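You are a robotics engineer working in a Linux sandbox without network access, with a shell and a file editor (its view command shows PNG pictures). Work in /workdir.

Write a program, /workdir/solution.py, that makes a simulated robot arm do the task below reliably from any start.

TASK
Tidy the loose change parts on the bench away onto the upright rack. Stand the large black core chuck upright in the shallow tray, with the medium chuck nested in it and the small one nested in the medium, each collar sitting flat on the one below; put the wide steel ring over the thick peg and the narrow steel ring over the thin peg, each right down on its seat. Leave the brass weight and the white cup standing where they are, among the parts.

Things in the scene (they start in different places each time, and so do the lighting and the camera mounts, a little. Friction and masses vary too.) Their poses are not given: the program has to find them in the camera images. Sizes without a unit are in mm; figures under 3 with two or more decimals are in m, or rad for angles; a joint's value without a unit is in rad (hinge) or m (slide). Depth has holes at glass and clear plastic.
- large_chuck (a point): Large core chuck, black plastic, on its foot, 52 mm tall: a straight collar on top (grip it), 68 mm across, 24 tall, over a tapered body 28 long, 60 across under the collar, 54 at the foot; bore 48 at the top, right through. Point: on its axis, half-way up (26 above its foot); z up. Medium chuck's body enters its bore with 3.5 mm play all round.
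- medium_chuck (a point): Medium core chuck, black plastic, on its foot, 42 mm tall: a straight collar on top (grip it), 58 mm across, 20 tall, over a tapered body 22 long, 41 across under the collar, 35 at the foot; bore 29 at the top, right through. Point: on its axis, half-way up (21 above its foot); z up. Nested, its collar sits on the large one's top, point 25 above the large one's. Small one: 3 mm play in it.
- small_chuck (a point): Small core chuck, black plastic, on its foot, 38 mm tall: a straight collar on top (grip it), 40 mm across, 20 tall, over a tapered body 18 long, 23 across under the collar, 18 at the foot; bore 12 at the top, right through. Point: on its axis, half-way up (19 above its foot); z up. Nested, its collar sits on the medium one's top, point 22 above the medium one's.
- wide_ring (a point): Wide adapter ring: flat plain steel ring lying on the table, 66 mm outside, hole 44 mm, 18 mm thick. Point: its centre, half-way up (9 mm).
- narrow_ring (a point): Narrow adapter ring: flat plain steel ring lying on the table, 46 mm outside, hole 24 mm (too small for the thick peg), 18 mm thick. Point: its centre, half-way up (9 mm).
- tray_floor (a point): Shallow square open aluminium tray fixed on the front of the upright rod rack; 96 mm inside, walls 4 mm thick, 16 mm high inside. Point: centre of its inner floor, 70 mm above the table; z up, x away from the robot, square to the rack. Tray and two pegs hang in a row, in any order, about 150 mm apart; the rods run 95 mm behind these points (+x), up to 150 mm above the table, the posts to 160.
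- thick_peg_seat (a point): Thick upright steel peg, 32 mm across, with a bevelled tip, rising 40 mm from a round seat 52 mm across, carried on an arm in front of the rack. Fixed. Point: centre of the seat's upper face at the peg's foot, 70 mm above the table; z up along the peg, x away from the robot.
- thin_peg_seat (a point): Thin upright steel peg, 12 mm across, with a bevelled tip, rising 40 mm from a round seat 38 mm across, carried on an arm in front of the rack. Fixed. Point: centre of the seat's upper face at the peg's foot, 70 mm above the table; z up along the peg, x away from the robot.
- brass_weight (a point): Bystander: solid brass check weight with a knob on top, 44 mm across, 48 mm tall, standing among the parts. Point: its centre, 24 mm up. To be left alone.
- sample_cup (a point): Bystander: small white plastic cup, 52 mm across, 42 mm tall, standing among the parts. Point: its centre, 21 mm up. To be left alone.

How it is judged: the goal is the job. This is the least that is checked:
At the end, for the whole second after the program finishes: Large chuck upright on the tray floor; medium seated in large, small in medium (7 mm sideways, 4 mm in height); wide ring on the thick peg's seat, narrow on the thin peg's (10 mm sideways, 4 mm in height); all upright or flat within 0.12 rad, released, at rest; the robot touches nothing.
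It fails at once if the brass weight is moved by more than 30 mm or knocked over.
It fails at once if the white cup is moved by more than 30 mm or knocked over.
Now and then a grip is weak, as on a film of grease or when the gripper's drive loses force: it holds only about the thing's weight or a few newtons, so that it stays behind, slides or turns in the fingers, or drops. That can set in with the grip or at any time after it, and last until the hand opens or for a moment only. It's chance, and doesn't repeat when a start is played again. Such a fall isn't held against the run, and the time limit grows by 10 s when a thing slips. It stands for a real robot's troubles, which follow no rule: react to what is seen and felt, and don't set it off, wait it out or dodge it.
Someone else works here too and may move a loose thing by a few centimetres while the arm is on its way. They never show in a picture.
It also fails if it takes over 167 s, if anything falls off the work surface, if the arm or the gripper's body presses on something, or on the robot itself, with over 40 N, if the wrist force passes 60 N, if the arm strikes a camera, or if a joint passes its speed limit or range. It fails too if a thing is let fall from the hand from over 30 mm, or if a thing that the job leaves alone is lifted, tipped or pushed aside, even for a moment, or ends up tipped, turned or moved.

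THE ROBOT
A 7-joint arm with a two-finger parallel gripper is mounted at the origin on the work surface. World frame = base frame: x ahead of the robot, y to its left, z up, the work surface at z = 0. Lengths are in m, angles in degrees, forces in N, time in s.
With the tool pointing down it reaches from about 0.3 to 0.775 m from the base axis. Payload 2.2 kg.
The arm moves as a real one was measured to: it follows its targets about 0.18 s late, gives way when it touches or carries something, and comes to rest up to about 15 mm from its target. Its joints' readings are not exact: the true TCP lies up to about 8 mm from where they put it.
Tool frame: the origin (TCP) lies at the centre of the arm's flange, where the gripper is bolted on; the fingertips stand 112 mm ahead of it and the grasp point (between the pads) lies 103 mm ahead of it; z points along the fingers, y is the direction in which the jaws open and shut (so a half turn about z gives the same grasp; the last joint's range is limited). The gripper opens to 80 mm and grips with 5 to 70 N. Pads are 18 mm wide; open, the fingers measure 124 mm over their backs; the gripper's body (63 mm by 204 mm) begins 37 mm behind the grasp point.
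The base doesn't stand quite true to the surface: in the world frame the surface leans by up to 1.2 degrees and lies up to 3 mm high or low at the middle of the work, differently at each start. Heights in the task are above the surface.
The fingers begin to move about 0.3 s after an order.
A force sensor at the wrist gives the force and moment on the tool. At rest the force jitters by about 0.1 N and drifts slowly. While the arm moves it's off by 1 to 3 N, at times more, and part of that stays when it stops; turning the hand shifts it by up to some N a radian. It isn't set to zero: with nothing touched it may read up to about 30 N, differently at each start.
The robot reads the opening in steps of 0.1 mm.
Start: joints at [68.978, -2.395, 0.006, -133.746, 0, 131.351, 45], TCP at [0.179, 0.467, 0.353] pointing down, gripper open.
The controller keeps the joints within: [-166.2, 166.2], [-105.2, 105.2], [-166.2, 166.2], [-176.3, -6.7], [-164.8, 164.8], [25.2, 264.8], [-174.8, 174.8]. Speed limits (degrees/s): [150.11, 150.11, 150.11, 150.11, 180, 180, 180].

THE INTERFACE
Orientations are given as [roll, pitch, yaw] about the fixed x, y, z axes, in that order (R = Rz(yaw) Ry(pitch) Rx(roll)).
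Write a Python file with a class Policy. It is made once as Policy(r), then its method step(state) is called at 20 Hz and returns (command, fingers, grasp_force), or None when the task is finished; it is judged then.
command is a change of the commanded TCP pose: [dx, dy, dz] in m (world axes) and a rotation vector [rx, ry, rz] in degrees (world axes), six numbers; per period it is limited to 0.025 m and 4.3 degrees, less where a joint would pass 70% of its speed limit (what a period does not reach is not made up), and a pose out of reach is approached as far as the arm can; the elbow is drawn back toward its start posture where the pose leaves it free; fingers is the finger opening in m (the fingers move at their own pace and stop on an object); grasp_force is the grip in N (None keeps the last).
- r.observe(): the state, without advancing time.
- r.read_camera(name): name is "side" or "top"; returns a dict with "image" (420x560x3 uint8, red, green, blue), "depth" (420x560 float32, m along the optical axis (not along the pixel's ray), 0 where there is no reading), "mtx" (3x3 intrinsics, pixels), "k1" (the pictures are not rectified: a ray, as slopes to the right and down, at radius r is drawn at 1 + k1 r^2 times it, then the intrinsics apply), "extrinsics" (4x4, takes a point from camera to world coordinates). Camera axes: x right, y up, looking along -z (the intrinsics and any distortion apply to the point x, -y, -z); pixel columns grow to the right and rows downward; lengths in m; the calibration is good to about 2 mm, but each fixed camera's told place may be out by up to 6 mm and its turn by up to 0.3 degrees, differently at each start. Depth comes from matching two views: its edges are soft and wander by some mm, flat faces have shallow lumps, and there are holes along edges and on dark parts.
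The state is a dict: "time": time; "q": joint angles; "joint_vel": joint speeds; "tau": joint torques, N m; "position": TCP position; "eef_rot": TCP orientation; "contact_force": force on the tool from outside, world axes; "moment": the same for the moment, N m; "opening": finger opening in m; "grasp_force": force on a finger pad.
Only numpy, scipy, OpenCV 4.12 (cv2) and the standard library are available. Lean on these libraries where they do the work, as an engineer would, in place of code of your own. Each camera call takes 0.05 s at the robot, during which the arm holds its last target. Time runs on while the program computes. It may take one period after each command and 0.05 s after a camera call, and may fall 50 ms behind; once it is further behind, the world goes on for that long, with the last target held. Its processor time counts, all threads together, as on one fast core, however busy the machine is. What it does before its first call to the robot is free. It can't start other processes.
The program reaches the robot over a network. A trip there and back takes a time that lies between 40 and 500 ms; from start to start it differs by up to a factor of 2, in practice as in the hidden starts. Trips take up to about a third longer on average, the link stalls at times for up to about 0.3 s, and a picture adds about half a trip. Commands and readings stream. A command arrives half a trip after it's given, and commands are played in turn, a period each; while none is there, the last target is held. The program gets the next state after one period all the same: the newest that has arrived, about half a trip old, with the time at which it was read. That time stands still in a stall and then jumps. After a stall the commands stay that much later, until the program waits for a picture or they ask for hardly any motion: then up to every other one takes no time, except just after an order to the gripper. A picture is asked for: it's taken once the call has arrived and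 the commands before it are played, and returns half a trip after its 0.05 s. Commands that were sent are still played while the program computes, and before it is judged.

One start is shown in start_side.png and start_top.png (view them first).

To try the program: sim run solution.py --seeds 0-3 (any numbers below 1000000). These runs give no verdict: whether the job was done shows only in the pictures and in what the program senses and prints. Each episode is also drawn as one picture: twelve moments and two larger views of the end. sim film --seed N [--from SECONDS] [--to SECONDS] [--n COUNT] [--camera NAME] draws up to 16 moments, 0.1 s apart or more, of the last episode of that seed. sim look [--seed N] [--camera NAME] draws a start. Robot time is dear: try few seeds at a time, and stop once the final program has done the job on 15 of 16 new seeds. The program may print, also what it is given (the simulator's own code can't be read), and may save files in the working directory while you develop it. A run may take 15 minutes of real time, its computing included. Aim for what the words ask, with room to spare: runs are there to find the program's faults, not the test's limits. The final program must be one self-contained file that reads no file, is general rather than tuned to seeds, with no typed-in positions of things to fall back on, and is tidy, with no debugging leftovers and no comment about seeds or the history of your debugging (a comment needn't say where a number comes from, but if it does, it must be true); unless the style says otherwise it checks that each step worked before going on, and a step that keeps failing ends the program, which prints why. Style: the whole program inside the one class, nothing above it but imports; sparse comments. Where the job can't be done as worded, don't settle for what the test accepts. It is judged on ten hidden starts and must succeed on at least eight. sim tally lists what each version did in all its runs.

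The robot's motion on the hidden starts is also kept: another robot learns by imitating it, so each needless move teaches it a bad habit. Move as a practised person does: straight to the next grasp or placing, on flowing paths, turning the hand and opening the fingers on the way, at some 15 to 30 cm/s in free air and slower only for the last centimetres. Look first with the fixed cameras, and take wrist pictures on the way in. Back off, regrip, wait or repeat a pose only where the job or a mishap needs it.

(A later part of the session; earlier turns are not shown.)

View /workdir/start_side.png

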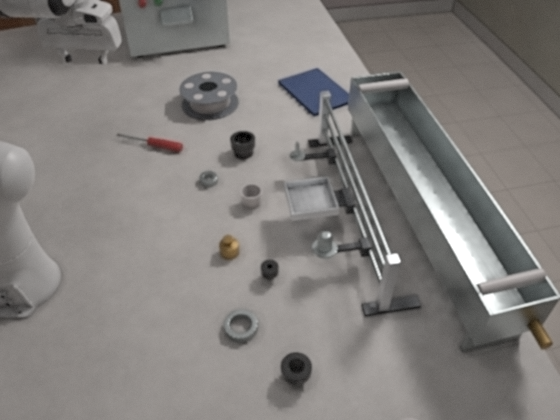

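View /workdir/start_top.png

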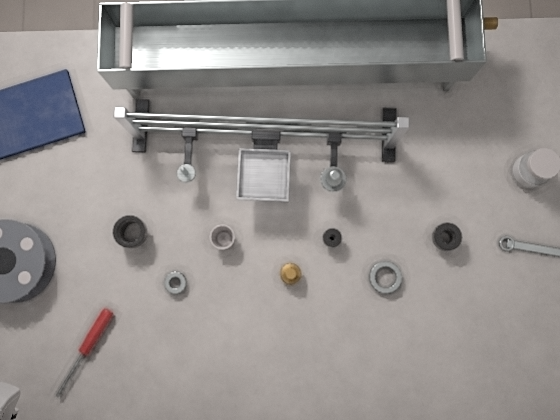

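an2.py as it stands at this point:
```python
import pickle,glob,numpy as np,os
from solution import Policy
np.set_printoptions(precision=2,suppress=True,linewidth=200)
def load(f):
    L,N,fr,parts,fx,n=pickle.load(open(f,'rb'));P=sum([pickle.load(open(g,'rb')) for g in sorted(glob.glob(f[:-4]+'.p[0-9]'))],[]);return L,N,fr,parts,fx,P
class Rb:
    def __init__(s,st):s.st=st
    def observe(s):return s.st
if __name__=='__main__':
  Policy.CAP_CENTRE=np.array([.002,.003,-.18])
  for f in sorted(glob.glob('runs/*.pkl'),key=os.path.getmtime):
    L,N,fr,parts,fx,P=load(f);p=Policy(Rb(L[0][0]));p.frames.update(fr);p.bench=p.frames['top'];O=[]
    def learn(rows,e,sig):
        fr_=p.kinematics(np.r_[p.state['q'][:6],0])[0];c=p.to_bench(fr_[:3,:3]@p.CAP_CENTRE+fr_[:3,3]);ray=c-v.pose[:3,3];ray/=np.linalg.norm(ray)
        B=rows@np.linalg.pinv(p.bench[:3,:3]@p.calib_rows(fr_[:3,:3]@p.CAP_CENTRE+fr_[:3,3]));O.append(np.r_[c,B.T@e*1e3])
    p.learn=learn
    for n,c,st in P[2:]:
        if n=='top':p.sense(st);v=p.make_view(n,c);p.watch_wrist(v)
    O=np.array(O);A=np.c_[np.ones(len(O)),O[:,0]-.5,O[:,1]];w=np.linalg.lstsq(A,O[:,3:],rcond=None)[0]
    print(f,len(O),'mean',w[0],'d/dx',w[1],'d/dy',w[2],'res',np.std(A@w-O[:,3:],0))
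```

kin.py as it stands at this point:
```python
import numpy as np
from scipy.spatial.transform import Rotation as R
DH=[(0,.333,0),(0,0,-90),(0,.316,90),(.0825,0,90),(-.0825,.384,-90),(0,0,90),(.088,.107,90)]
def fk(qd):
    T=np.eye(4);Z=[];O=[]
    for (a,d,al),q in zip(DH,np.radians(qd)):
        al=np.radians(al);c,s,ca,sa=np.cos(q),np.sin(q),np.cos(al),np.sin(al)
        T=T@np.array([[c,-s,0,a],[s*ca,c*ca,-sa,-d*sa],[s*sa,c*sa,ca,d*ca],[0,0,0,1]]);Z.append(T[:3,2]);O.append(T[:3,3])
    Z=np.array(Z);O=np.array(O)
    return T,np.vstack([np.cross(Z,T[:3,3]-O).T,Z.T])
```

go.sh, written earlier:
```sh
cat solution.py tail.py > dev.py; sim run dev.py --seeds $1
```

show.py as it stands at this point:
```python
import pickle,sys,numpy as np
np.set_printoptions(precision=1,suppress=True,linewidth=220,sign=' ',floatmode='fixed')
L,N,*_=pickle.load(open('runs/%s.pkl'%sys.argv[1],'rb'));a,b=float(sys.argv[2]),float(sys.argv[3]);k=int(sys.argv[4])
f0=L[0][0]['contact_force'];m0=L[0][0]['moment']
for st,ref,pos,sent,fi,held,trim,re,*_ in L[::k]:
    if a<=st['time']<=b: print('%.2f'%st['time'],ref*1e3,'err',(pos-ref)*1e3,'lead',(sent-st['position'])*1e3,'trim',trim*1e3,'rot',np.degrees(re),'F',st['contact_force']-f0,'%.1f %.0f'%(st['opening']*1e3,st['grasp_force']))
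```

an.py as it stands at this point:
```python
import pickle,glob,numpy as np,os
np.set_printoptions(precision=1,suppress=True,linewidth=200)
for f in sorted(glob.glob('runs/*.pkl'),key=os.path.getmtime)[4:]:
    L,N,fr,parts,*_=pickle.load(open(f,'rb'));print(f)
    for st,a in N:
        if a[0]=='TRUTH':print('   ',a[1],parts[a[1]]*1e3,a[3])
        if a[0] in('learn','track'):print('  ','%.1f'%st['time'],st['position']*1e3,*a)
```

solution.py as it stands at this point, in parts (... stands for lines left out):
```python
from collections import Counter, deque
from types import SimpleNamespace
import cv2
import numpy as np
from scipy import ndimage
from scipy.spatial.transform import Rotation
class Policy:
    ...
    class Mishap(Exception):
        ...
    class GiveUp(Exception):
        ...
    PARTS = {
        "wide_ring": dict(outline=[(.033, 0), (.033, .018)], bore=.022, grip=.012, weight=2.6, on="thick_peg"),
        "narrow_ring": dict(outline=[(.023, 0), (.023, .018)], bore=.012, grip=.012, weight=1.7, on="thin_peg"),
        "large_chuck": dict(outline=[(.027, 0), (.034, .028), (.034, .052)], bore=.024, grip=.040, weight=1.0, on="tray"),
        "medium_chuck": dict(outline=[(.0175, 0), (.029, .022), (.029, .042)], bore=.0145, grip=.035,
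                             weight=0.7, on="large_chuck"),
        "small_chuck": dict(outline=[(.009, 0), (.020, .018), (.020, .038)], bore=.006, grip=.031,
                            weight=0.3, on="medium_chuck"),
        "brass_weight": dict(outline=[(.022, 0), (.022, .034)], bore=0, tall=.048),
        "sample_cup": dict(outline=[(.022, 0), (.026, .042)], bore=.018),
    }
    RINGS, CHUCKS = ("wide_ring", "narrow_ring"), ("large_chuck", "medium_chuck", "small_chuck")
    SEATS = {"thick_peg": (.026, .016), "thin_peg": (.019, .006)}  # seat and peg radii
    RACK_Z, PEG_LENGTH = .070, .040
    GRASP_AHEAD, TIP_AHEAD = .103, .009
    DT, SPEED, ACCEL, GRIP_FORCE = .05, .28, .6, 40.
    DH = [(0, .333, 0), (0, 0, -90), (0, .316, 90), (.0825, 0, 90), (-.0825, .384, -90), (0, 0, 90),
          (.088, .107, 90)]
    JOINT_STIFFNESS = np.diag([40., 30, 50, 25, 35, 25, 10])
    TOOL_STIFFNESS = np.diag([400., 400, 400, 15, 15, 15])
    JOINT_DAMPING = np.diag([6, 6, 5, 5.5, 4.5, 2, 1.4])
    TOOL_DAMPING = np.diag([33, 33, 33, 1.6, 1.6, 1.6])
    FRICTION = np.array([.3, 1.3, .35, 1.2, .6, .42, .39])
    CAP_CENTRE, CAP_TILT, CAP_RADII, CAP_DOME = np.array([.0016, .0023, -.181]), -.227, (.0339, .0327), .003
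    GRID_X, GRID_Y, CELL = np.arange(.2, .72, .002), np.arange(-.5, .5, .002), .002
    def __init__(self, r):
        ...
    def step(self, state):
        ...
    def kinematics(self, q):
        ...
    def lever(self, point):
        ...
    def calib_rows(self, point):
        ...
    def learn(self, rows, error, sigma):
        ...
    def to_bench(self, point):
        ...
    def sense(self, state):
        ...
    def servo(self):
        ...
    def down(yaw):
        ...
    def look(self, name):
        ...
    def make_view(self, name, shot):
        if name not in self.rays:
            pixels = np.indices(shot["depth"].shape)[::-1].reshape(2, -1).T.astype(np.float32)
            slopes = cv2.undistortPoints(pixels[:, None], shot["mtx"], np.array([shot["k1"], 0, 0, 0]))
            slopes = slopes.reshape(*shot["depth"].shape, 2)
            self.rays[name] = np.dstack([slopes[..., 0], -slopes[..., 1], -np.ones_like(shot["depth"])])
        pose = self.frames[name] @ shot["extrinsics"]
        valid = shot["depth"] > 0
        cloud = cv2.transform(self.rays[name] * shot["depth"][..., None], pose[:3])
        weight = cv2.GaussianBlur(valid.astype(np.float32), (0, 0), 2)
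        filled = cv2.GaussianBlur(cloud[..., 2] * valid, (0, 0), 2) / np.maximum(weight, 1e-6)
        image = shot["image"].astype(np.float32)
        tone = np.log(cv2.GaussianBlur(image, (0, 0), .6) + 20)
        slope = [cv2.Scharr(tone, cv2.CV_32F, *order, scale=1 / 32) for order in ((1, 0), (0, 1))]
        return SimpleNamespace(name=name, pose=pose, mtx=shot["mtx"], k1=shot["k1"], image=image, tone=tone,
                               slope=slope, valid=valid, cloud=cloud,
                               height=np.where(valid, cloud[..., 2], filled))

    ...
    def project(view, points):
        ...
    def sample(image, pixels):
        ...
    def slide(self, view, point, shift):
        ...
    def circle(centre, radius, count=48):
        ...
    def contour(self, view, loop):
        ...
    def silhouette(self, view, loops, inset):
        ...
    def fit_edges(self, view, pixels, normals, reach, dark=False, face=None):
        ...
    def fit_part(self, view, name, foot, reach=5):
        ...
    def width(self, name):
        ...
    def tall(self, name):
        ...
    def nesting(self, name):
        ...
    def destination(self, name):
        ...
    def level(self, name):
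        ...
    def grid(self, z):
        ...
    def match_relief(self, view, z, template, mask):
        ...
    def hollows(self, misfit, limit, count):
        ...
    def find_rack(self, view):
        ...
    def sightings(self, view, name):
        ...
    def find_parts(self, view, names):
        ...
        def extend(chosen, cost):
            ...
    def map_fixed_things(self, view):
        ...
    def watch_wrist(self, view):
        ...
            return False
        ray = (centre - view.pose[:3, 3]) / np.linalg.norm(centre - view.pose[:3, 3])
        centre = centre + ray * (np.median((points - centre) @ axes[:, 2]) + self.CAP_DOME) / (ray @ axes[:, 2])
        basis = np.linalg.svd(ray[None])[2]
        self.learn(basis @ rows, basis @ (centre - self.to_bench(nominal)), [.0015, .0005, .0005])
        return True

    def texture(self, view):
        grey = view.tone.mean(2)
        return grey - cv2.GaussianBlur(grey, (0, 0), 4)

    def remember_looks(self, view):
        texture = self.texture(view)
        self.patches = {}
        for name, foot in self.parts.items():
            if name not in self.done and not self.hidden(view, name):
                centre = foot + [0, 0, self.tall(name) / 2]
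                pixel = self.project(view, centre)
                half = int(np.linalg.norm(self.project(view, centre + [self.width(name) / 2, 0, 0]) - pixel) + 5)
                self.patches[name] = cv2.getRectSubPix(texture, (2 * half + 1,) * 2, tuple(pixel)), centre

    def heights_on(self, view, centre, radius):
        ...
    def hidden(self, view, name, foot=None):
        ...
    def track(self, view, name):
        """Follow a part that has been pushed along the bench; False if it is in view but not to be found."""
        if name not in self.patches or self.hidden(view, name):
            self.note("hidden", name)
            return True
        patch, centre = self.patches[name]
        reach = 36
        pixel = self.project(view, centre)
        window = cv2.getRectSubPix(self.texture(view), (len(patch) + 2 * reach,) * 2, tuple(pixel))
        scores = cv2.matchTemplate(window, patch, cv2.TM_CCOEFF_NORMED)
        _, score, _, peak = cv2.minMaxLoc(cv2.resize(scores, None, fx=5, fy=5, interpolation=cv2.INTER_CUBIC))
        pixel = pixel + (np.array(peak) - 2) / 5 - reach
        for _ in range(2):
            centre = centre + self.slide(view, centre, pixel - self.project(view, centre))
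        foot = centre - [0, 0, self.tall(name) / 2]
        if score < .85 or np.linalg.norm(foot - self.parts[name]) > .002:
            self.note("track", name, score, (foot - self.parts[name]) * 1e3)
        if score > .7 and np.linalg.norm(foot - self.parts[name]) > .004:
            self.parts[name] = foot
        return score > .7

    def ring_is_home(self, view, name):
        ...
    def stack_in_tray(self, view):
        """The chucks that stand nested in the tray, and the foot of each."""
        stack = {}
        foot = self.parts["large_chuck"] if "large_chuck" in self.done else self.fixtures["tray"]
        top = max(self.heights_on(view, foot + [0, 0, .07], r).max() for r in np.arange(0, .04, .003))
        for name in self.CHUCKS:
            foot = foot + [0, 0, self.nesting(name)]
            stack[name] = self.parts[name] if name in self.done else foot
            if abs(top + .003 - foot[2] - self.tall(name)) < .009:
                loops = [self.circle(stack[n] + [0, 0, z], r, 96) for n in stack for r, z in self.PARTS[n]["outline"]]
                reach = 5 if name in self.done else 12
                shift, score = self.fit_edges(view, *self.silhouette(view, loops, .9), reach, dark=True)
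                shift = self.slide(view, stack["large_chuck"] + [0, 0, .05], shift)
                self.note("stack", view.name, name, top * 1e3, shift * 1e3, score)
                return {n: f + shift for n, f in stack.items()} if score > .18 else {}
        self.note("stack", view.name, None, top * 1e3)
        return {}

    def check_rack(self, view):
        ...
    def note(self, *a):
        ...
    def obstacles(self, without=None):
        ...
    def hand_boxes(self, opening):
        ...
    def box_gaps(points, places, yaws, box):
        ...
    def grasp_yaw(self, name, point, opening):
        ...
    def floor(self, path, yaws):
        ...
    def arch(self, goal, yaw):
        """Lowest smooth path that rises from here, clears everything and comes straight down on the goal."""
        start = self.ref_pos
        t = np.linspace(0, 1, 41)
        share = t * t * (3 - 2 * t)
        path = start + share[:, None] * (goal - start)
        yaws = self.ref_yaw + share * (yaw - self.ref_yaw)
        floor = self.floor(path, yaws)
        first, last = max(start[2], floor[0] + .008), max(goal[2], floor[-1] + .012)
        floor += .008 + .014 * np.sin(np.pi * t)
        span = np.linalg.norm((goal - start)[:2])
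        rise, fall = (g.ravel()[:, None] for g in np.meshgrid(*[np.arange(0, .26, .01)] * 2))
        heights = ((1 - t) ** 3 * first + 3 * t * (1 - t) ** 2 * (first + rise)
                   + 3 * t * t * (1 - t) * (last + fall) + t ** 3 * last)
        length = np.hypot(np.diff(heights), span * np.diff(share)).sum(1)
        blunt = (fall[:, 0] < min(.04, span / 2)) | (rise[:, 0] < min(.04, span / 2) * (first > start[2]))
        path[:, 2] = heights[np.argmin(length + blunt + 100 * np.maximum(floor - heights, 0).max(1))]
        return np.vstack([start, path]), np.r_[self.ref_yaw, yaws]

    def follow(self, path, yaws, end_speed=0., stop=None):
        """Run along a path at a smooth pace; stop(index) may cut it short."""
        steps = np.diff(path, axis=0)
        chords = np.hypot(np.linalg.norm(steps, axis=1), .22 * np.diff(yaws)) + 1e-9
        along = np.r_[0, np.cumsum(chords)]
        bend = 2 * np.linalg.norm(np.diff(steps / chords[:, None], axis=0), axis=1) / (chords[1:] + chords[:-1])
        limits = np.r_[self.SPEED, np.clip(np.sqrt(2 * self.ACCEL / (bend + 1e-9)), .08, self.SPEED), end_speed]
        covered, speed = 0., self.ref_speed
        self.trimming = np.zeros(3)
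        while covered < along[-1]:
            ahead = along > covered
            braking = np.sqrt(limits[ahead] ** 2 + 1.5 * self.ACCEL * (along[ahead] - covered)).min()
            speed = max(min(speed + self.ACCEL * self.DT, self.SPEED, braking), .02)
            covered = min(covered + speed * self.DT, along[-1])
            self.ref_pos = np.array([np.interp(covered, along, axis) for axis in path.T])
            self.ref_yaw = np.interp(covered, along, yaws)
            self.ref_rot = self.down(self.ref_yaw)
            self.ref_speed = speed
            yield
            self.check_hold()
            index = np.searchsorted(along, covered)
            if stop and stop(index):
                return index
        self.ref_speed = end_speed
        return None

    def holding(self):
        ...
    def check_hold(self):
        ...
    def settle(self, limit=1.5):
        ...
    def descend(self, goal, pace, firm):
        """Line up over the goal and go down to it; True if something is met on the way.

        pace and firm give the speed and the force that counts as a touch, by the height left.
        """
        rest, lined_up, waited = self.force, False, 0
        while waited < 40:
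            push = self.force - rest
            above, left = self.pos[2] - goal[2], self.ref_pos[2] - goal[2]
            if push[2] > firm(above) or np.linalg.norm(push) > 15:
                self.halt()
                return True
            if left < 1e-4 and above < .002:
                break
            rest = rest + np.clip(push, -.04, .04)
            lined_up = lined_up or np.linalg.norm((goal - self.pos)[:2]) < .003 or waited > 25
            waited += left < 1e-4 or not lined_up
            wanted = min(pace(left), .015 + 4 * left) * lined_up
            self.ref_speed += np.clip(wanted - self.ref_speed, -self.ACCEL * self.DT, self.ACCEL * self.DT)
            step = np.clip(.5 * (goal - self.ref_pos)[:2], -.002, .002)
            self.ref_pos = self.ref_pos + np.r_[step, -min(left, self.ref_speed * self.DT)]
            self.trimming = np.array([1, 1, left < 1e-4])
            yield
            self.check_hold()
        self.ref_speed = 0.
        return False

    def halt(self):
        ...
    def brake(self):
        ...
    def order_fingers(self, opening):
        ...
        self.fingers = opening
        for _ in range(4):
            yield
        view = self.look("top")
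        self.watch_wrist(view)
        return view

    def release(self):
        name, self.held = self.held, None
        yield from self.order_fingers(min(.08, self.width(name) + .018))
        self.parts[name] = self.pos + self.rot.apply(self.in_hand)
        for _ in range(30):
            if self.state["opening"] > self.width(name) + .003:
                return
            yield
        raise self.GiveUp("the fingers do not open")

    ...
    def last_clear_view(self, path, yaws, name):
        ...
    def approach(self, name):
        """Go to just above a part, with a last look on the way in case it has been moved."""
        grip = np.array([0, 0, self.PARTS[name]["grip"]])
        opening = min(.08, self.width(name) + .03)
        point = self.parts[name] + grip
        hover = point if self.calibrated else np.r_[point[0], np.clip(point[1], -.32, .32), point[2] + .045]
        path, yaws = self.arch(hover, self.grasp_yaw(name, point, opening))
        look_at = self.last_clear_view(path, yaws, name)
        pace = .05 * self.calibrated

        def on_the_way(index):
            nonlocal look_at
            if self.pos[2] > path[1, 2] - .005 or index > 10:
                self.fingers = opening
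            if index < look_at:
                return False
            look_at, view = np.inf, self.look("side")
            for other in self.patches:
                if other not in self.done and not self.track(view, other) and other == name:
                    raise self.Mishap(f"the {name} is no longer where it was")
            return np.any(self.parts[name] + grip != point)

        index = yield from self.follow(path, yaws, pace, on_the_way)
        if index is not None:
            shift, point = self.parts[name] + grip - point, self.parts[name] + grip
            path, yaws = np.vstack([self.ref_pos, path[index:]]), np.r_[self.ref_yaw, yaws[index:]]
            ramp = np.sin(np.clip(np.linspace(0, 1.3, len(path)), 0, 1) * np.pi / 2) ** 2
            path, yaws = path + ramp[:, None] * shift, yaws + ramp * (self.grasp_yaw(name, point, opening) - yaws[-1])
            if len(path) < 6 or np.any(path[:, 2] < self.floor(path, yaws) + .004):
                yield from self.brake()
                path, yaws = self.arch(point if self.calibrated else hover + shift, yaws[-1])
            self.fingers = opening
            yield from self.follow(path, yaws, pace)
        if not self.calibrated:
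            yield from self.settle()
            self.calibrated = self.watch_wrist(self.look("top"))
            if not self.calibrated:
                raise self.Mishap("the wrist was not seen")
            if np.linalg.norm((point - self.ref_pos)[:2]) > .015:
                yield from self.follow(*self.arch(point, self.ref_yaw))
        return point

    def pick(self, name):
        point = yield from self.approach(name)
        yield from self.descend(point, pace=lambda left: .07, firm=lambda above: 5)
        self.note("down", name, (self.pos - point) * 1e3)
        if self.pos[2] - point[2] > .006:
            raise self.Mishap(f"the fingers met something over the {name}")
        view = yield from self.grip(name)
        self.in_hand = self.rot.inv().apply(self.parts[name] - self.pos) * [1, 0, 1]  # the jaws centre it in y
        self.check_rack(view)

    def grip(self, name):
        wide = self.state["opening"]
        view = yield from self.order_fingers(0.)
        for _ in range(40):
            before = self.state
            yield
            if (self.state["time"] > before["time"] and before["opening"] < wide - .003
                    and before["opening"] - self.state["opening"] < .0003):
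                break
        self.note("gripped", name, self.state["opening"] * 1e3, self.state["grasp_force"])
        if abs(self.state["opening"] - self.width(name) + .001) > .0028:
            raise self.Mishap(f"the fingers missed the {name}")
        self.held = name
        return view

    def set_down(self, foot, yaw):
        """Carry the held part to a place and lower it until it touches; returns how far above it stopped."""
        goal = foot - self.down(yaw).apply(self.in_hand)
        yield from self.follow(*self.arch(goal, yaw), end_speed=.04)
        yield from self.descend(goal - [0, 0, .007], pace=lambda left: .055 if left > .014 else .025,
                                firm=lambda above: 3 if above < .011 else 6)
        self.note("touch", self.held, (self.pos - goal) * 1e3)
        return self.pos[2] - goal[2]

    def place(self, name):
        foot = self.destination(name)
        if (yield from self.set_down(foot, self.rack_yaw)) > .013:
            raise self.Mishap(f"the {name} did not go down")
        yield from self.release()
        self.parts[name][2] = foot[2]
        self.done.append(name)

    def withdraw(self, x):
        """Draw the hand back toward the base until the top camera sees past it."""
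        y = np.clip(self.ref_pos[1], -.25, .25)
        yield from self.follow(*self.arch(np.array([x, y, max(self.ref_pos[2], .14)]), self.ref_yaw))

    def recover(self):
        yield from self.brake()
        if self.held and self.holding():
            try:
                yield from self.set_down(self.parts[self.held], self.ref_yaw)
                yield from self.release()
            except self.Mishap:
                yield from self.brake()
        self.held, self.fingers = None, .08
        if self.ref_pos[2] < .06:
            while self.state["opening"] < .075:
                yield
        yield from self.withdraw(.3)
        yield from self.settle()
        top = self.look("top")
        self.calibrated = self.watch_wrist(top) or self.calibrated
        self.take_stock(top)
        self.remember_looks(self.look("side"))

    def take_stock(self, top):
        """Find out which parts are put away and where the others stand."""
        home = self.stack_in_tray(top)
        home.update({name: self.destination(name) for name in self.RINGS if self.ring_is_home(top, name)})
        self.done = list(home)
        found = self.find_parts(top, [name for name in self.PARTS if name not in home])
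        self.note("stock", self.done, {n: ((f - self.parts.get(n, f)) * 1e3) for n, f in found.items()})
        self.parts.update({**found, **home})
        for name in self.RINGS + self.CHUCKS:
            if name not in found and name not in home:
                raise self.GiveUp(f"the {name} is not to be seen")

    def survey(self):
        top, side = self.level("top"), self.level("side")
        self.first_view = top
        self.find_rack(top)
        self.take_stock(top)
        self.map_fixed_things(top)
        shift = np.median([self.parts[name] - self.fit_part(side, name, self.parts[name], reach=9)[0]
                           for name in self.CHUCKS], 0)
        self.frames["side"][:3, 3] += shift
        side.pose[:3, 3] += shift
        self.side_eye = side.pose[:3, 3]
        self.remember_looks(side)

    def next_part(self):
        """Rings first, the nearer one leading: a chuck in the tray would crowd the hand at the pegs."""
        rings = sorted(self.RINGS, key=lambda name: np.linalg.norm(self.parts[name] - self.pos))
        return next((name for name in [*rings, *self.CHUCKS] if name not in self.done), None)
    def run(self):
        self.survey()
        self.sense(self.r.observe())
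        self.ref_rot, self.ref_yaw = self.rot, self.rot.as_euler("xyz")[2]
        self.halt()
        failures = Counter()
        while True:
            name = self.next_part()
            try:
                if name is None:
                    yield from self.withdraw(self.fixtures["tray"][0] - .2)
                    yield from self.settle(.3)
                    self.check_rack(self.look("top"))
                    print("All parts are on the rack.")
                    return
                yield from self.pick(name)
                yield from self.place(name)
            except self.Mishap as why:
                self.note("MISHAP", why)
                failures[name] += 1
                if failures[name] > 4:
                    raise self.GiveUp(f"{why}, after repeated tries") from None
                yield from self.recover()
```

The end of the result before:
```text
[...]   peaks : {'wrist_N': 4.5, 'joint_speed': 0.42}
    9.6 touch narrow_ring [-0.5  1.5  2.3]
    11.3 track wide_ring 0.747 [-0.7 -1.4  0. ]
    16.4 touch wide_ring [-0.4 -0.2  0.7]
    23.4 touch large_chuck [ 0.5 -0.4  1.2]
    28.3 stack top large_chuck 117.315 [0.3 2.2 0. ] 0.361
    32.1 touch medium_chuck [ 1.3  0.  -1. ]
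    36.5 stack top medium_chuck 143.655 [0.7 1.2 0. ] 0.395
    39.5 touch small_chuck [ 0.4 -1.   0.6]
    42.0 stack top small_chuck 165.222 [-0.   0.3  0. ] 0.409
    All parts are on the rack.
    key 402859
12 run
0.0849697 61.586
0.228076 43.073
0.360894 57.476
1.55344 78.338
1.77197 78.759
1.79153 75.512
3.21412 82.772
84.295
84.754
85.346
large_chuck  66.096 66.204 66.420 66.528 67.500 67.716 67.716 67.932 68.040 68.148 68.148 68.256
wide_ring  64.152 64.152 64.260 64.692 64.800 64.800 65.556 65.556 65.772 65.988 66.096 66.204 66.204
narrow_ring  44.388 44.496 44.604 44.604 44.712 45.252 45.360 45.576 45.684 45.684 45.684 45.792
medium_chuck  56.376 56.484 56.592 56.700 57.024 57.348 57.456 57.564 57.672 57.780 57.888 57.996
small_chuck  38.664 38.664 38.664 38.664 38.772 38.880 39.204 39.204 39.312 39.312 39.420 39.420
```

```bash
cd /workdir; cat > an6.py <<'E'
from an2 import *
import cv2
for k,t in(('440327',11.5),('426807',3.0),('448506',2.8)):
    L,N,fr,parts,fx,P=load('runs/%s.pkl'%k);l=min(L,key=lambda l:abs(l[0]['time']-t));g=[a for st,a in N if a[0]=='track' and a[1]=='large_chuck'][0];d=[st for st,a in N if a[0]=='down' and a[1]=='large_chuck'][0]
    c=d['position']-g[3]/1e3;c[2]=.026;print(k,l[2],c,np.linalg.norm(l[2]-c),np.linalg.norm((l[2]-c)[:2]))
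for f in sorted(glob.glob('runs/*.pkl'),key=os.path.getmtime):
    L,N,fr,parts,fx,P=load(f);o=[]
    for st,a in N:
        if a[0]=='down':
            s=[x[2] for x in P if x[0]=='side' and x[2]['time']<st['time']][-1];h=any(b[0]=='hidden' and b[1]==a[1] and x['time']==s['time'] for x,b in N)
            o.append('%3.0f%s'%(np.linalg.norm((s['position']-st['position'])[:2])*1e3,'H' if h else ' '))
    print(f,*o)
L=load('runs/403383.pkl')[0];t=np.array([l[0]['time'] for l in L]);p=np.array([l[2] for l in L])
from kin import fk
v=np.array([np.linalg.norm(fk(l[0]['q'])[1][:3]@np.radians(l[0]['joint_vel'])) for l in L])
im=np.full((900,1800,3),255,'u1')
def pl(x,y,c):cv2.polylines(im,[np.c_[x,y].astype('i4')],False,c,1,cv2.LINE_AA)
pl(t*44,300-v*800,(0,0,200));pl(t*44,300-p[:,2]*1000,(200,0,0));pl(t*44,300+0*t-240,(200,200,200))
pl(450-p[:,1]*1000,850-p[:,2]*2000,(0,0,0));pl(1350-p[:,1]*1000,850-(p[:,0]-.15)*1000,(0,0,0))
cv2.imwrite('a.png',im)
E
python3 an6.py; python3 show.py 415417 5.5 6.8 1 | sed 's/lead.*rot/rot/';  python3 show.py 426807 35.4 39.4 3 | sed 's/lead.*rot/rot/'
```

View /workdir/a.png

```text
440327 [ 0.51 -0.07  0.1 ] [ 0.46 -0.23  0.03] 0.18491741682592824 0.16889647176874809
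426807 [0.43 0.25 0.11] [0.52 0.11 0.03] 0.1892681159512645 0.16782355262398554
448506 [0.47 0.35 0.13] [0.54 0.12 0.03] 0.25878573636618607 0.2366157736710131
runs/454419.pkl  89  120  143  170   53 
runs/385284.pkl  84   48  107  100   59 
runs/410253.pkl  74   75  114  110   72 
runs/415417.pkl  66   85  108  107   77   94 
runs/440327.pkl  67   98  103  121   30 
runs/453525.pkl  65   81   93  111   75 
runs/426807.pkl  44   79  106  177   81 
runs/397198.pkl 130   99   84   42   68 
runs/403383.pkl  67   82   94   47   63 
runs/448506.pkl  80   90  101  168   56 
runs/419692.pkl 120   79   97  111   63 
runs/402859.pkl  79   75    3H 114   70 
5.69 [ 439.0  217.4   12.2] err [ 0.0  0.1 -1.6] rot [ 0.2 -0.2 -0.1] F [ 0.4  2.3  0.0] 78.8 0
5.73 [ 439.0  217.4   12.2] err [-0.0  0.1 -1.6] rot [ 0.2 -0.2 -0.1] F [ 0.4  2.3 -0.0] 75.9 0
5.78 [ 439.0  217.4   12.2] err [-0.0  0.1 -1.5] rot [ 0.2 -0.2 -0.1] F [ 0.3  2.5 -0.0] 71.5 0
5.83 [ 439.0  217.4   12.2] err [ 0.0  0.0 -1.5] rot [ 0.2 -0.2 -0.1] F [-0.4  1.3  0.1] 67.6 0
5.88 [ 439.0  217.4   12.2] err [ 0.1 -0.0 -1.6] rot [ 0.2 -0.2 -0.1] F [ 0.1  2.2  0.3] 65.6 40
5.93 [ 439.0  217.4   13.7] err [ 0.1 -0.0 -3.0] rot [ 0.1 -0.2 -0.0] F [-0.1  2.2  0.0] 65.6 40
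5.98 [ 439.0  217.4   16.7] err [ 0.1 -0.0 -6.0] rot [ 0.1 -0.2 -0.0] F [-0.1  2.2 -0.1] 65.6 40
6.03 [ 439.1  217.3   21.1] err [  0.0  -0.0 -10.5] rot [ 0.0 -0.2 -0.0] F [ 0.4  2.0 -0.6] 65.1 40
6.08 [ 440.2  216.9   27.0] err [ -1.0   0.4 -16.2] rot [-0.0 -0.2 -0.0] F [-0.1  2.0 -1.0] 64.4 14
6.13 [ 443.1  215.7   33.8] err [ -3.2   1.6 -21.9] rot [-0.1 -0.1 -0.1] F [-0.1  1.7 -2.0] 64.4 11
6.18 [ 447.7  213.8   41.3] err [ -6.8   3.9 -27.3] rot [-0.1  0.1 -0.2] F [ 0.1  1.5 -1.7] 64.4 11
6.23 [ 454.0  211.2   49.3] err [-12.1   7.1 -32.0] rot [-0.1  0.2 -0.2] F [-0.1  1.7 -1.7] 64.3 11
6.28 [ 461.8  208.0   57.8] err [-18.7  11.0 -35.7] rot [-0.2  0.3 -0.2] F [-0.8  2.1 -1.9] 64.3 11
6.33 [ 471.1  204.2   66.7] err [-26.2  14.9 -38.4] rot [-0.2  0.3 -0.3] F [-0.7 -1.7 -0.5] 62.7 4
6.38 [ 478.1  201.4   74.1] err [-30.4  16.7 -38.2] rot [-0.3  0.5 -0.3] F [-0.3  2.3 -1.1] 52.7 0
6.43 [ 483.2  199.4   79.3] err [-31.0  17.1 -34.5] rot [-0.3  0.6 -0.2] F [-1.8  2.5 -1.6] 42.7 0
6.49 [ 486.2  198.2   82.4] err [-26.2  15.6 -26.2] rot [-0.4  0.7  0.1] F [-1.1  2.9 -0.5] 31.0 0
6.53 [ 487.2  197.8   83.4] err [-20.3  13.5 -18.7] rot [-0.5  0.8  0.3] F [ 0.9  2.7 -0.3] 22.7 0
6.58 [ 485.9  197.8   84.1] err [-11.1  10.0  -9.7] rot [-0.5  0.7  0.5] F [ 0.7  2.6  0.6] 12.7 0
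6.63 [ 483.2  197.8   85.4] err [-1.9  6.5 -3.0] rot [-0.4  0.5  0.6] F [ 1.6  1.8  1.2] 4.6 0
6.67 [ 479.2  197.8   87.5] err [ 6.0  3.9 -0.1] rot [-0.4  0.4  0.7] F [ 2.0  1.6  1.3] 1.9 0
6.73 [ 473.8  197.8   90.1] err [ 14.3   1.3   1.3] rot [-0.4  0.2  0.8] F [ 1.8  2.4  1.8] 0.5 0
6.78 [ 467.1  197.8   93.5] err [21.1 -0.1 -1.4] rot [-0.3 -0.0  0.8] F [ 0.5  1.5  0.4] 0.4 0
35.40 [ 435.3   12.5   31.4] err [ 0.1 -0.7 -1.8] rot [ 0.0 -0.2 -0.0] F [-1.4 -1.4 -0.6] 51.0 0
35.56 [ 435.3   12.5   31.4] err [ 0.6 -0.6 -0.9] rot [ 0.0 -0.1 -0.1] F [-1.5 -1.3 -0.8] 39.2 40
35.71 [ 435.5   12.5   40.4] err [ 0.8 -0.6 -9.5] rot [ 0.0 -0.1 -0.1] F [-1.4 -1.2 -0.7] 38.9 17
35.86 [ 443.9   11.5   61.0] err [ -7.0   0.3 -28.8] rot [ 0.0  0.1 -0.1] F [-1.9 -1.2 -1.4] 39.0 5
35.99 [ 466.2    9.2   89.1] err [-27.3   2.7 -48.8] rot [-0.0  0.2 -0.0] F [-2.4 -1.2 -1.6] 39.0 5
36.16 [ 496.2    6.0  118.3] err [-46.5   6.1 -53.6] rot [-0.1  0.5 -0.0] F [-2.6 -1.0 -1.2] 39.0 5
36.31 [ 528.4    2.6  145.1] err [-53.2   8.7 -47.9] rot [-0.1  0.8  0.1] F [-2.4 -0.6 -0.6] 39.0 5
36.45 [562.3  -1.1 169.5] err [-58.7   9.6 -41.5] rot [-0.0  0.8  0.5] F [-2.3 -1.9 -0.6] 39.0 5
36.45 [598.3  -4.9 190.8] err [-94.7  13.4 -62.8] rot [-0.0  0.8  0.5] F [-2.3 -1.9 -0.6] 39.0 5
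36.76 [632.8  -8.6 204.1] err [-73.3  10.0 -26.6] rot [ 0.0  0.7  0.8] F [-1.0 -1.4  0.0] 39.0 5
36.91 [658.0 -11.3 200.9] err [-77.8  10.7 -15.0] rot [ 0.1  0.4  0.8] F [-2.0 -1.3 -1.3] 39.0 5
37.05 [663.5 -11.9 186.5] err [-52.9   8.4  14.0] rot [ 0.2  0.3  0.8] F [-1.0 -1.5 -0.1] 39.0 5
37.21 [663.6 -11.9 184.5] err [-20.8   4.2  25.3] rot [ 0.2 -0.0  0.8] F [-0.7 -1.7  1.0] 39.0 5
37.36 [663.6 -11.9 184.5] err [-4.8  1.7 12.0] rot [ 0.3 -0.7  0.8] F [-0.7 -1.4 -0.6] 39.0 5
37.50 [663.6 -11.9 183.0] err [-2.1  1.3 -1.7] rot [ 0.3 -1.3  0.7] F [-0.9 -1.0 -1.9] 39.0 5
37.66 [663.6 -11.9 174.8] err [ 0.9  0.5  5.7] rot [ 0.3 -0.7  0.7] F [-1.3 -1.3 -0.9] 39.0 5
37.81 [663.6 -11.9 166.5] err [  2.2   0.3  14.9] rot [ 0.3 -0.4  0.6] F [-1.3 -1.0 -0.6] 39.0 5
37.94 [663.6 -11.9 159.8] err [  1.8   0.3  20.6] rot [ 0.3 -0.3  0.6] F [-1.1 -1.2 -0.4] 39.0 5
38.10 [663.6 -11.9 156.0] err [  0.4   0.4  18.5] rot [ 0.3 -0.2  0.6] F [-1.9 -1.5 -0.3] 39.0 5
38.26 [663.6 -11.9 152.2] err [-0.1  0.4 12.1] rot [ 0.3 -0.2  0.6] F [-1.6 -1.1 -0.7] 39.0 5
38.41 [663.6 -11.9 148.6] err [ 0.1  0.4  8.8] rot [ 0.3 -0.3  0.6] F [-1.6 -0.9 -0.8] 39.0 5
38.56 [663.6 -11.9 147.6] err [ 0.5  0.3  6.6] rot [ 0.3 -0.2  0.6] F [-1.5 -1.3  0.0] 39.0 5
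38.70 [663.6 -11.9 147.6] err [ 0.7  0.3  5.0] rot [ 0.3 -0.2  0.6] F [-1.5 -1.1  0.3] 39.0 5
38.86 [663.6 -11.9 147.6] err [ 0.8  0.3  2.5] rot [ 0.4 -0.1  0.6] F [-1.3 -1.0  0.2] 39.0 5
39.01 [663.6 -11.9 147.6] err [ 0.7  0.3  0.8] rot [ 0.4 -0.1  0.6] F [-1.4 -0.8  0.2] 39.0 5
39.16 [663.8 -11.9 147.7] err [ 0.7  0.2  0.3] rot [ 0.4 -0.1  0.6] F [-1.3 -0.8  0.6] 39.0 5
```

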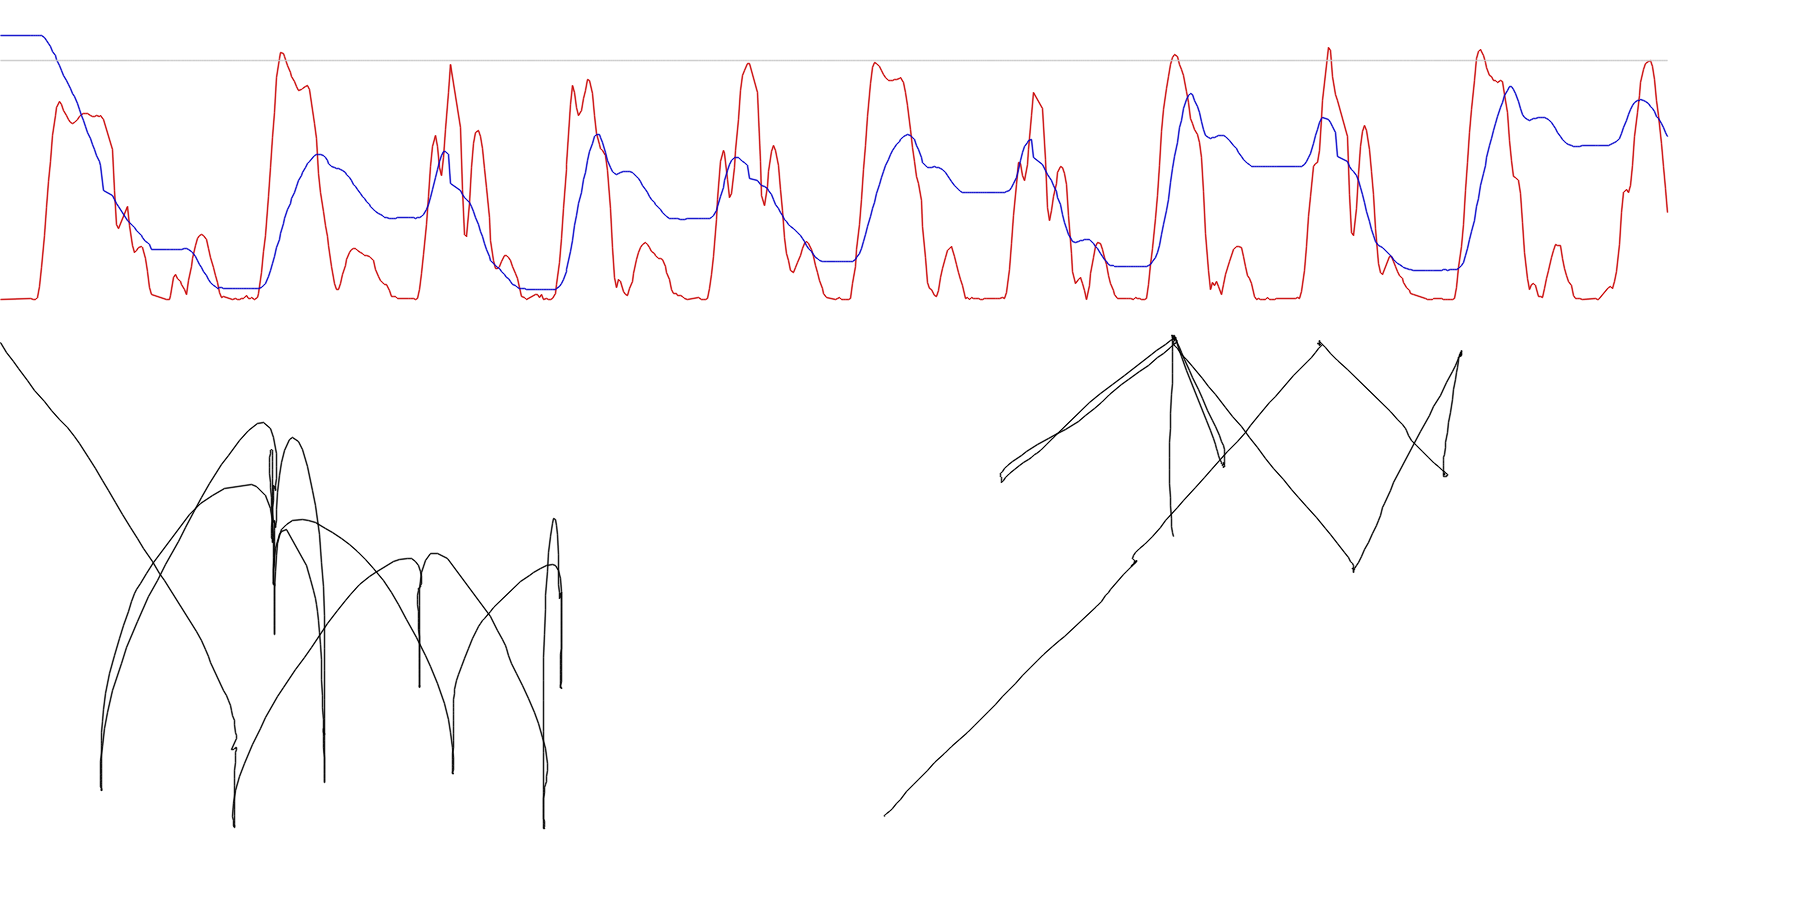

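```bash
cd /workdir; python3 - <<'E'
s=open('solution.py').read()
def rep(a,b,n=1):
    global s
    assert s.count(a)>=1,a
    s=s.replace(a,b)
rep("first, last = max(start[2], floor[0] + .008), max(goal[2], floor[-1] + .012)","first = max(start[2], floor[0] + (.025 if self.held else .008))\n        last = max(goal[2], floor[-1] + .02)")
rep('''        rest, lined_up, waited = self.force, False, 0
''','''        rest, lined_up, waited = self.force, False, 0
        gate = self.ref_pos[2] - .012
''')
rep('''            waited += left < 1e-4 or not lined_up
            wanted = min(pace(left), .015 + 4 * left) * lined_up
''','''            wanted = min(pace(left), .015 + 4 * left, np.inf if lined_up else 10 * max(self.ref_pos[2] - gate, 0))
            waited += left < 1e-4 or wanted < .005
''')
rep("1.5 * self.ACCEL * (along[ahead]","1.2 * self.ACCEL * (along[ahead]")
rep("reach = 5 if name in self.done else 12\n                ","")
rep("self.silhouette(view, loops, .9), reach, dark=True)","self.silhouette(view, loops, .9), 12, dark=True)")
rep("score > .18 else","score > .22 else")
rep('''    def texture(self, view):
        grey = view.tone.mean(2)
        return grey - cv2.GaussianBlur(grey, (0, 0), 4)

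''','')
rep('''        return SimpleNamespace(name=name, pose''','''        grey = cv2.cvtColor(tone, cv2.COLOR_RGB2GRAY)
        return SimpleNamespace(name=name, texture=grey - cv2.GaussianBlur(grey, (0, 0), 4), pose''')
rep("        texture = self.texture(view)\n","");rep("getRectSubPix(texture","getRectSubPix(view.texture");rep("self.texture(view)","view.texture")
rep('''        if score > .7 and np.linalg.norm(foot - self.parts[name]) > .004:
            self.parts[name] = foot
        return score > .7
''','''        if np.linalg.norm(foot - self.parts[name]) < .004:
            return score > .4
        if score > .7:
            self.parts[name] = foot
        return score > .7
''')
a=s.index("    def pick(");b=s.index("    def take_stock")
s=s[:a]+'''    def pick(self, name):
        point = self.parts[name] + [0, 0, self.PARTS[name]["grip"]]
        yield from self.descend(point, pace=lambda left: .07, firm=lambda above: 5)
        self.note("down", name, (self.pos - point) * 1e3)
        if self.pos[2] - point[2] > .006:
            raise self.Mishap(f"the fingers met something over the {name}")
        view = yield from self.grip(name)
        self.in_hand = self.rot.inv().apply(self.parts[name] - self.pos) * [1, 0, 1]  # the jaws centre it in y
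        self.check_rack(view)

    def grip(self, name):
        wide = self.fingers
        view = yield from self.order_fingers(0.)
        for _ in range(40):
            before = self.state
            yield
            if (self.state["time"] > before["time"] and before["opening"] < wide - .004
                    and abs(before["opening"] - self.state["opening"]) < .0003):
                break
        self.note("gripped", name, self.state["opening"] * 1e3, self.state["grasp_force"])
        if abs(self.state["opening"] - self.width(name) + .001) > .0028:
            raise self.Mishap(f"the fingers missed the {name}")
        self.held = name
        return view

    def carry(self, foot, yaw, wary=False):
        """Bring the held part over a place; if wary, False when the grip fades as the part is lifted."""
        origin = self.ref_pos

        def fading(_):
            return (wary and self.state["grasp_force"] < .85 * self.GRIP_FORCE
                    and np.linalg.norm((self.ref_pos - origin)[:2]) < .03)

        path, yaws = self.arch(foot - self.down(yaw).apply(self.in_hand), yaw)
        return (yield from self.follow(path, yaws, .045, fading)) is None

    def lower(self, foot, beyond=.007):
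        """Lower the held part onto a place until it touches; returns how far above it the part stopped."""
        goal = foot - self.ref_rot.apply(self.in_hand)
        yield from self.descend(goal - [0, 0, beyond], pace=lambda left: .055 if left > beyond + .007 else .025,
                                firm=lambda above: 3 if above < beyond + .004 else 6)
        self.note("touch", self.held, (self.pos - goal) * 1e3)
        return self.pos[2] - goal[2]

    def put_away(self, name):
        yield from self.approach(name)
        yield from self.pick(name)
        regrips = 0
        while not (yield from self.carry(self.destination(name), self.rack_yaw, wary=regrips < 2)):
            self.note("REGRIP", name)
            regrips += 1
            yield from self.brake()
            yield from self.lower(self.parts[name], beyond=.001)
            yield from self.release(self.parts[name][2])
            yield from self.pick(name)
        if (yield from self.lower(self.destination(name))) > .013:
            raise self.Mishap(f"the {name} did not go down")
        yield from self.release(self.destination(name)[2])
        self.done.append(name)

    def withdraw(self, x, y):
        """Draw the hand back toward the base, for the top camera to see past it."""
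        yield from self.follow(*self.arch(np.array([x, y, max(self.ref_pos[2], .14)]), self.ref_yaw))

    def recover(self, name):
        """Free the hand, then look at how things stand; from further off if the part is not in view."""
        yield from self.brake()
        if self.held and self.holding():
            try:
                if np.linalg.norm((self.parts[self.held] - self.pos)[:2]) > .01:
                    yield from self.carry(self.parts[self.held], self.ref_yaw)
                yield from self.lower(self.parts[self.held])
                yield from self.release(0.)
            except self.Mishap:
                yield from self.brake()
        self.held, self.fingers = None, .08
        y = np.clip(self.ref_pos[1], -.3, .3)
        x = min(self.ref_pos[0], self.parts[name][0]) if name else self.ref_pos[0]
        for viewpoint in ((max(x - .14, .3), y), (.22, .3 if y > 0 else -.3), (.22, -.3 if y > 0 else .3)):
            yield from self.withdraw(*viewpoint)
            yield from self.settle()
            top = self.look("top")
            self.calibrated = self.watch_wrist(top) or self.calibrated
            missing = self.take_stock(top)
            if not any(part == name or self.parts[part][2] > .05 or not self.hidden(top, part) for part in missing):
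                self.remember_looks(self.look("side"))
                return
        raise self.GiveUp(f"not to be found standing on the bench: {', '.join(missing)}")

'''+s[s.index("    def take_stock"):]
rep('''        for name in self.RINGS + self.CHUCKS:
            if name not in found and name not in home:
                raise self.GiveUp(f"the {name} is not to be seen")
''','''        return [name for name in self.RINGS + self.CHUCKS if name not in found and name not in home]
''')
rep('''where the others stand."""''','''where the others stand; returns those not seen."""''')
rep('''        self.take_stock(top)
        self.map''','''        missing = self.take_stock(top)
        if missing:
            raise self.GiveUp(f"not to be seen: {', '.join(missing)}")
        self.map''')
rep("    def release(self):","    def release(self, level):")
rep("self.parts[name] = self.pos + self.rot.apply(self.in_hand)","self.parts[name] = np.r_[(self.pos + self.rot.apply(self.in_hand))[:2], level]")
rep("""                yield from self.pick(name)
                yield from self.place(name)
""","                yield from self.put_away(name)\n")
rep("self.recover()","self.recover(name)");rep("self.withdraw(self.fixtures[\"tray\"][0] - .2)","self.withdraw(self.fixtures[\"tray\"][0] - .2, self.ref_pos[1])")
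rep("        return point\n","")
rep("{n: ((f - self.parts.get(n, f)) * 1e3) for n, f in found.items()}","[(n, (f - self.parts.get(n, f)) * 1e3) for n, f in found.items() if abs(f - self.parts.get(n, f)).max() > .002]")
open('solution.py','w').write(s)
E
cat > sum.sh <<'E'
grep -v -e ' ring ' -e hidden -e ' down ' -e gripped -e ' 0.0 st' -e drawn -e printed -e 'stack top [lms]' -e 'sample_cup 0' -e strong o.txt | sed 's/(forces.*limit)//' | awk '/touch/{gsub(/[][]/," ");if($4*$4+$5*$5<4&&$6*$6<6)next}1' | cut -c1-200
E
rm runs/*; bash go.sh 16-31 > o.txt; bash sum.sh
```

```text
seed 16: ran (44.32 s, 0.56 s of it while the program computed)
  peaks : {'wrist_N': 5.25, 'joint_speed': 0.42}; upsets: ['chuck_large was moved 20 mm at 7.4 s']
    12.3 track large_chuck 0.994 [19.5 -4.1  0. ]
    All parts are on the rack.
    key 414531
seed 17: ran (43.12 s, 0.64 s of it while the program computed)
  peaks : {'wrist_N': 5.25, 'joint_speed': 0.45}
    All parts are on the rack.
    key 432462
seed 18: ran (48.33 s, 1.01 s of it while the program computed)
  peaks : {'wrist_N': 10.31, 'joint_speed': 0.41}; upsets: ['chuck_large was moved 35 mm at 21.1 s']
    22.6 MISHAP the fingers met something over the large_chuck
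    24.6 stack top None 76.461
    24.6 stock ['wide_ring', 'narrow_ring'] [('large_chuck', array([29.3, 17.4,  0. ]))]
    All parts are on the rack.
    key 400012
seed 19: ran (44.89 s, 0.64 s of it while the program computed)
  peaks : {'wrist_N': 10.6, 'joint_speed': 0.41}
    All parts are on the rack.
    key 419495
seed 20: ran (42.13 s, 0.57 s of it while the program computed)
  peaks : {'wrist_N': 4.78, 'joint_speed': 0.42}; upsets: ['chuck_large was moved 26 mm at 11.4 s']
    19.1 track large_chuck 0.949 [-21.3  15.7   0. ]
    All parts are on the rack.
    key 417555
seed 21: ran (44.61 s, 0.52 s of it while the program computed)
  peaks : {'wrist_N': 12.18, 'joint_speed': 0.43}
    5.8 REGRIP narrow_ring
    5.8 weak narrow_ring 12.138 44.712
    40.2 weak small_chuck 23.980 38.772
    All parts are on the rack.
    key 453420
seed 22: ran (40.91 s, 0.56 s of it while the program computed)
  peaks : {'wrist_N': 7.94, 'joint_speed': 0.42}
    25.5 track brass_weight 0.878 [-1.3 -2.   0. ]
    32.0 track brass_weight 0.810 [ 0.9 -1.   0. ]
    35.6 weak small_chuck 29.963 38.772
    37.2 touch small_chuck   1.7 -0.   5.  
    All parts are on the rack.
    key 414124
seed 23: ran (40.1 s, 0.52 s of it while the program computed)
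  peaks : {'wrist_N': 4.7, 'joint_speed': 0.4}; upsets: ['chuck_large was moved 27 mm at 8.2 s']
    11.8 track large_chuck 0.838 [21.3 16.3  0. ]
    31.6 track brass_weight 0.821 [-0.3 -2.2  0. ]
    All parts are on the rack.
    key 413881
seed 24: ran (45.08 s, 0.55 s of it while the program computed)
  peaks : {'wrist_N': 5.3, 'joint_speed': 0.42}; upsets: ['chuck_large was moved 35 mm at 3.3 s']
    6.4 REGRIP narrow_ring
    6.4 weak narrow_ring 19.472 44.604
    7.1 touch narrow_ring  -1.9 -1.3  0.5 
    13.3 track large_chuck 0.829 [-31.6 -13.4   0. ]
    39.3 weak small_chuck 16.818 38.772
    All parts are on the rack.
    key 406603
seed 25: ran (43.53 s, 0.52 s of it while the program computed)
  peaks : {'wrist_N': 4.44, 'joint_speed': 0.45}
    11.5 track medium_chuck 0.822 [-0.5 -0.5  0. ]
    27.4 REGRIP medium_chuck
    27.4 weak medium_chuck 16.181 57.564
    All parts are on the rack.
    key 426322
seed 26: ran (42.51 s, 0.56 s of it while the program computed)
  peaks : {'wrist_N': 8.77, 'joint_speed': 0.43}
    6.2 REGRIP narrow_ring
    6.2 weak narrow_ring 30.141 45.900
    30.3 weak medium_chuck 20.756 56.484
    31.4 touch medium_chuck   1.1 -0.6 -2.7 
    All parts are on the rack.
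    key 440448
seed 27: ran (48.22 s, 0.52 s of it while the program computed)
  peaks : {'wrist_N': 5.65, 'joint_speed': 0.41}; upsets: ['chuck_large was moved 32 mm at 2.4 s']
    2.8 track narrow_ring 0.691 [-1.6 -0.4  0. ]
    2.8 track large_chuck 0.951 [-27.3  18.2   0. ]
    20.9 REGRIP large_chuck
    20.9 weak large_chuck 17.630 66.096
    23.0 REGRIP large_chuck
    23.0 weak large_chuck 14.996 66.096
    23.9 touch large_chuck  -2.9 -0.7  0.7 
    39.8 REGRIP small_chuck
    39.8 weak small_chuck 22.454 39.852
    All parts are on the rack.
    key 394995
seed 28: ran (40.78 s, 0.47 s of it while the program computed)
  peaks : {'wrist_N': 4.6, 'joint_speed': 0.41}
    All parts are on the rack.
    key 418013
seed 29: ran (42.95 s, 0.48 s of it while the program computed)
  peaks : {'wrist_N': 4.33, 'joint_speed': 0.43}
    All parts are on the rack.
    key 434828
seed 30: ran (42.24 s, 0.56 s of it while the program computed)
  peaks : {'wrist_N': 4.92, 'joint_speed': 0.38}
    27.4 weak medium_chuck 25.582 56.376
    32.0 touch medium_chuck   1.1 -0.  -4.5 
    36.8 weak small_chuck 7.117 38.988
    38.2 touch small_chuck  0.9 0.8 2.5 
    All parts are on the rack.
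    key 395991
seed 31: ran (46.28 s, 0.57 s of it while the program computed)
  peaks : {'wrist_N': 10.21, 'joint_speed': 0.37}; upsets: ['chuck_large was moved 18 mm at 2.8 s']
    3.0 track large_chuck 0.982 [ 0.4 18.5  0. ]
    6.1 REGRIP wide_ring
    6.1 weak wide_ring 20.175 66.636
    33.8 weak medium_chuck 23.900 56.484
    All parts are on the rack.
    key 386993
16 run
```

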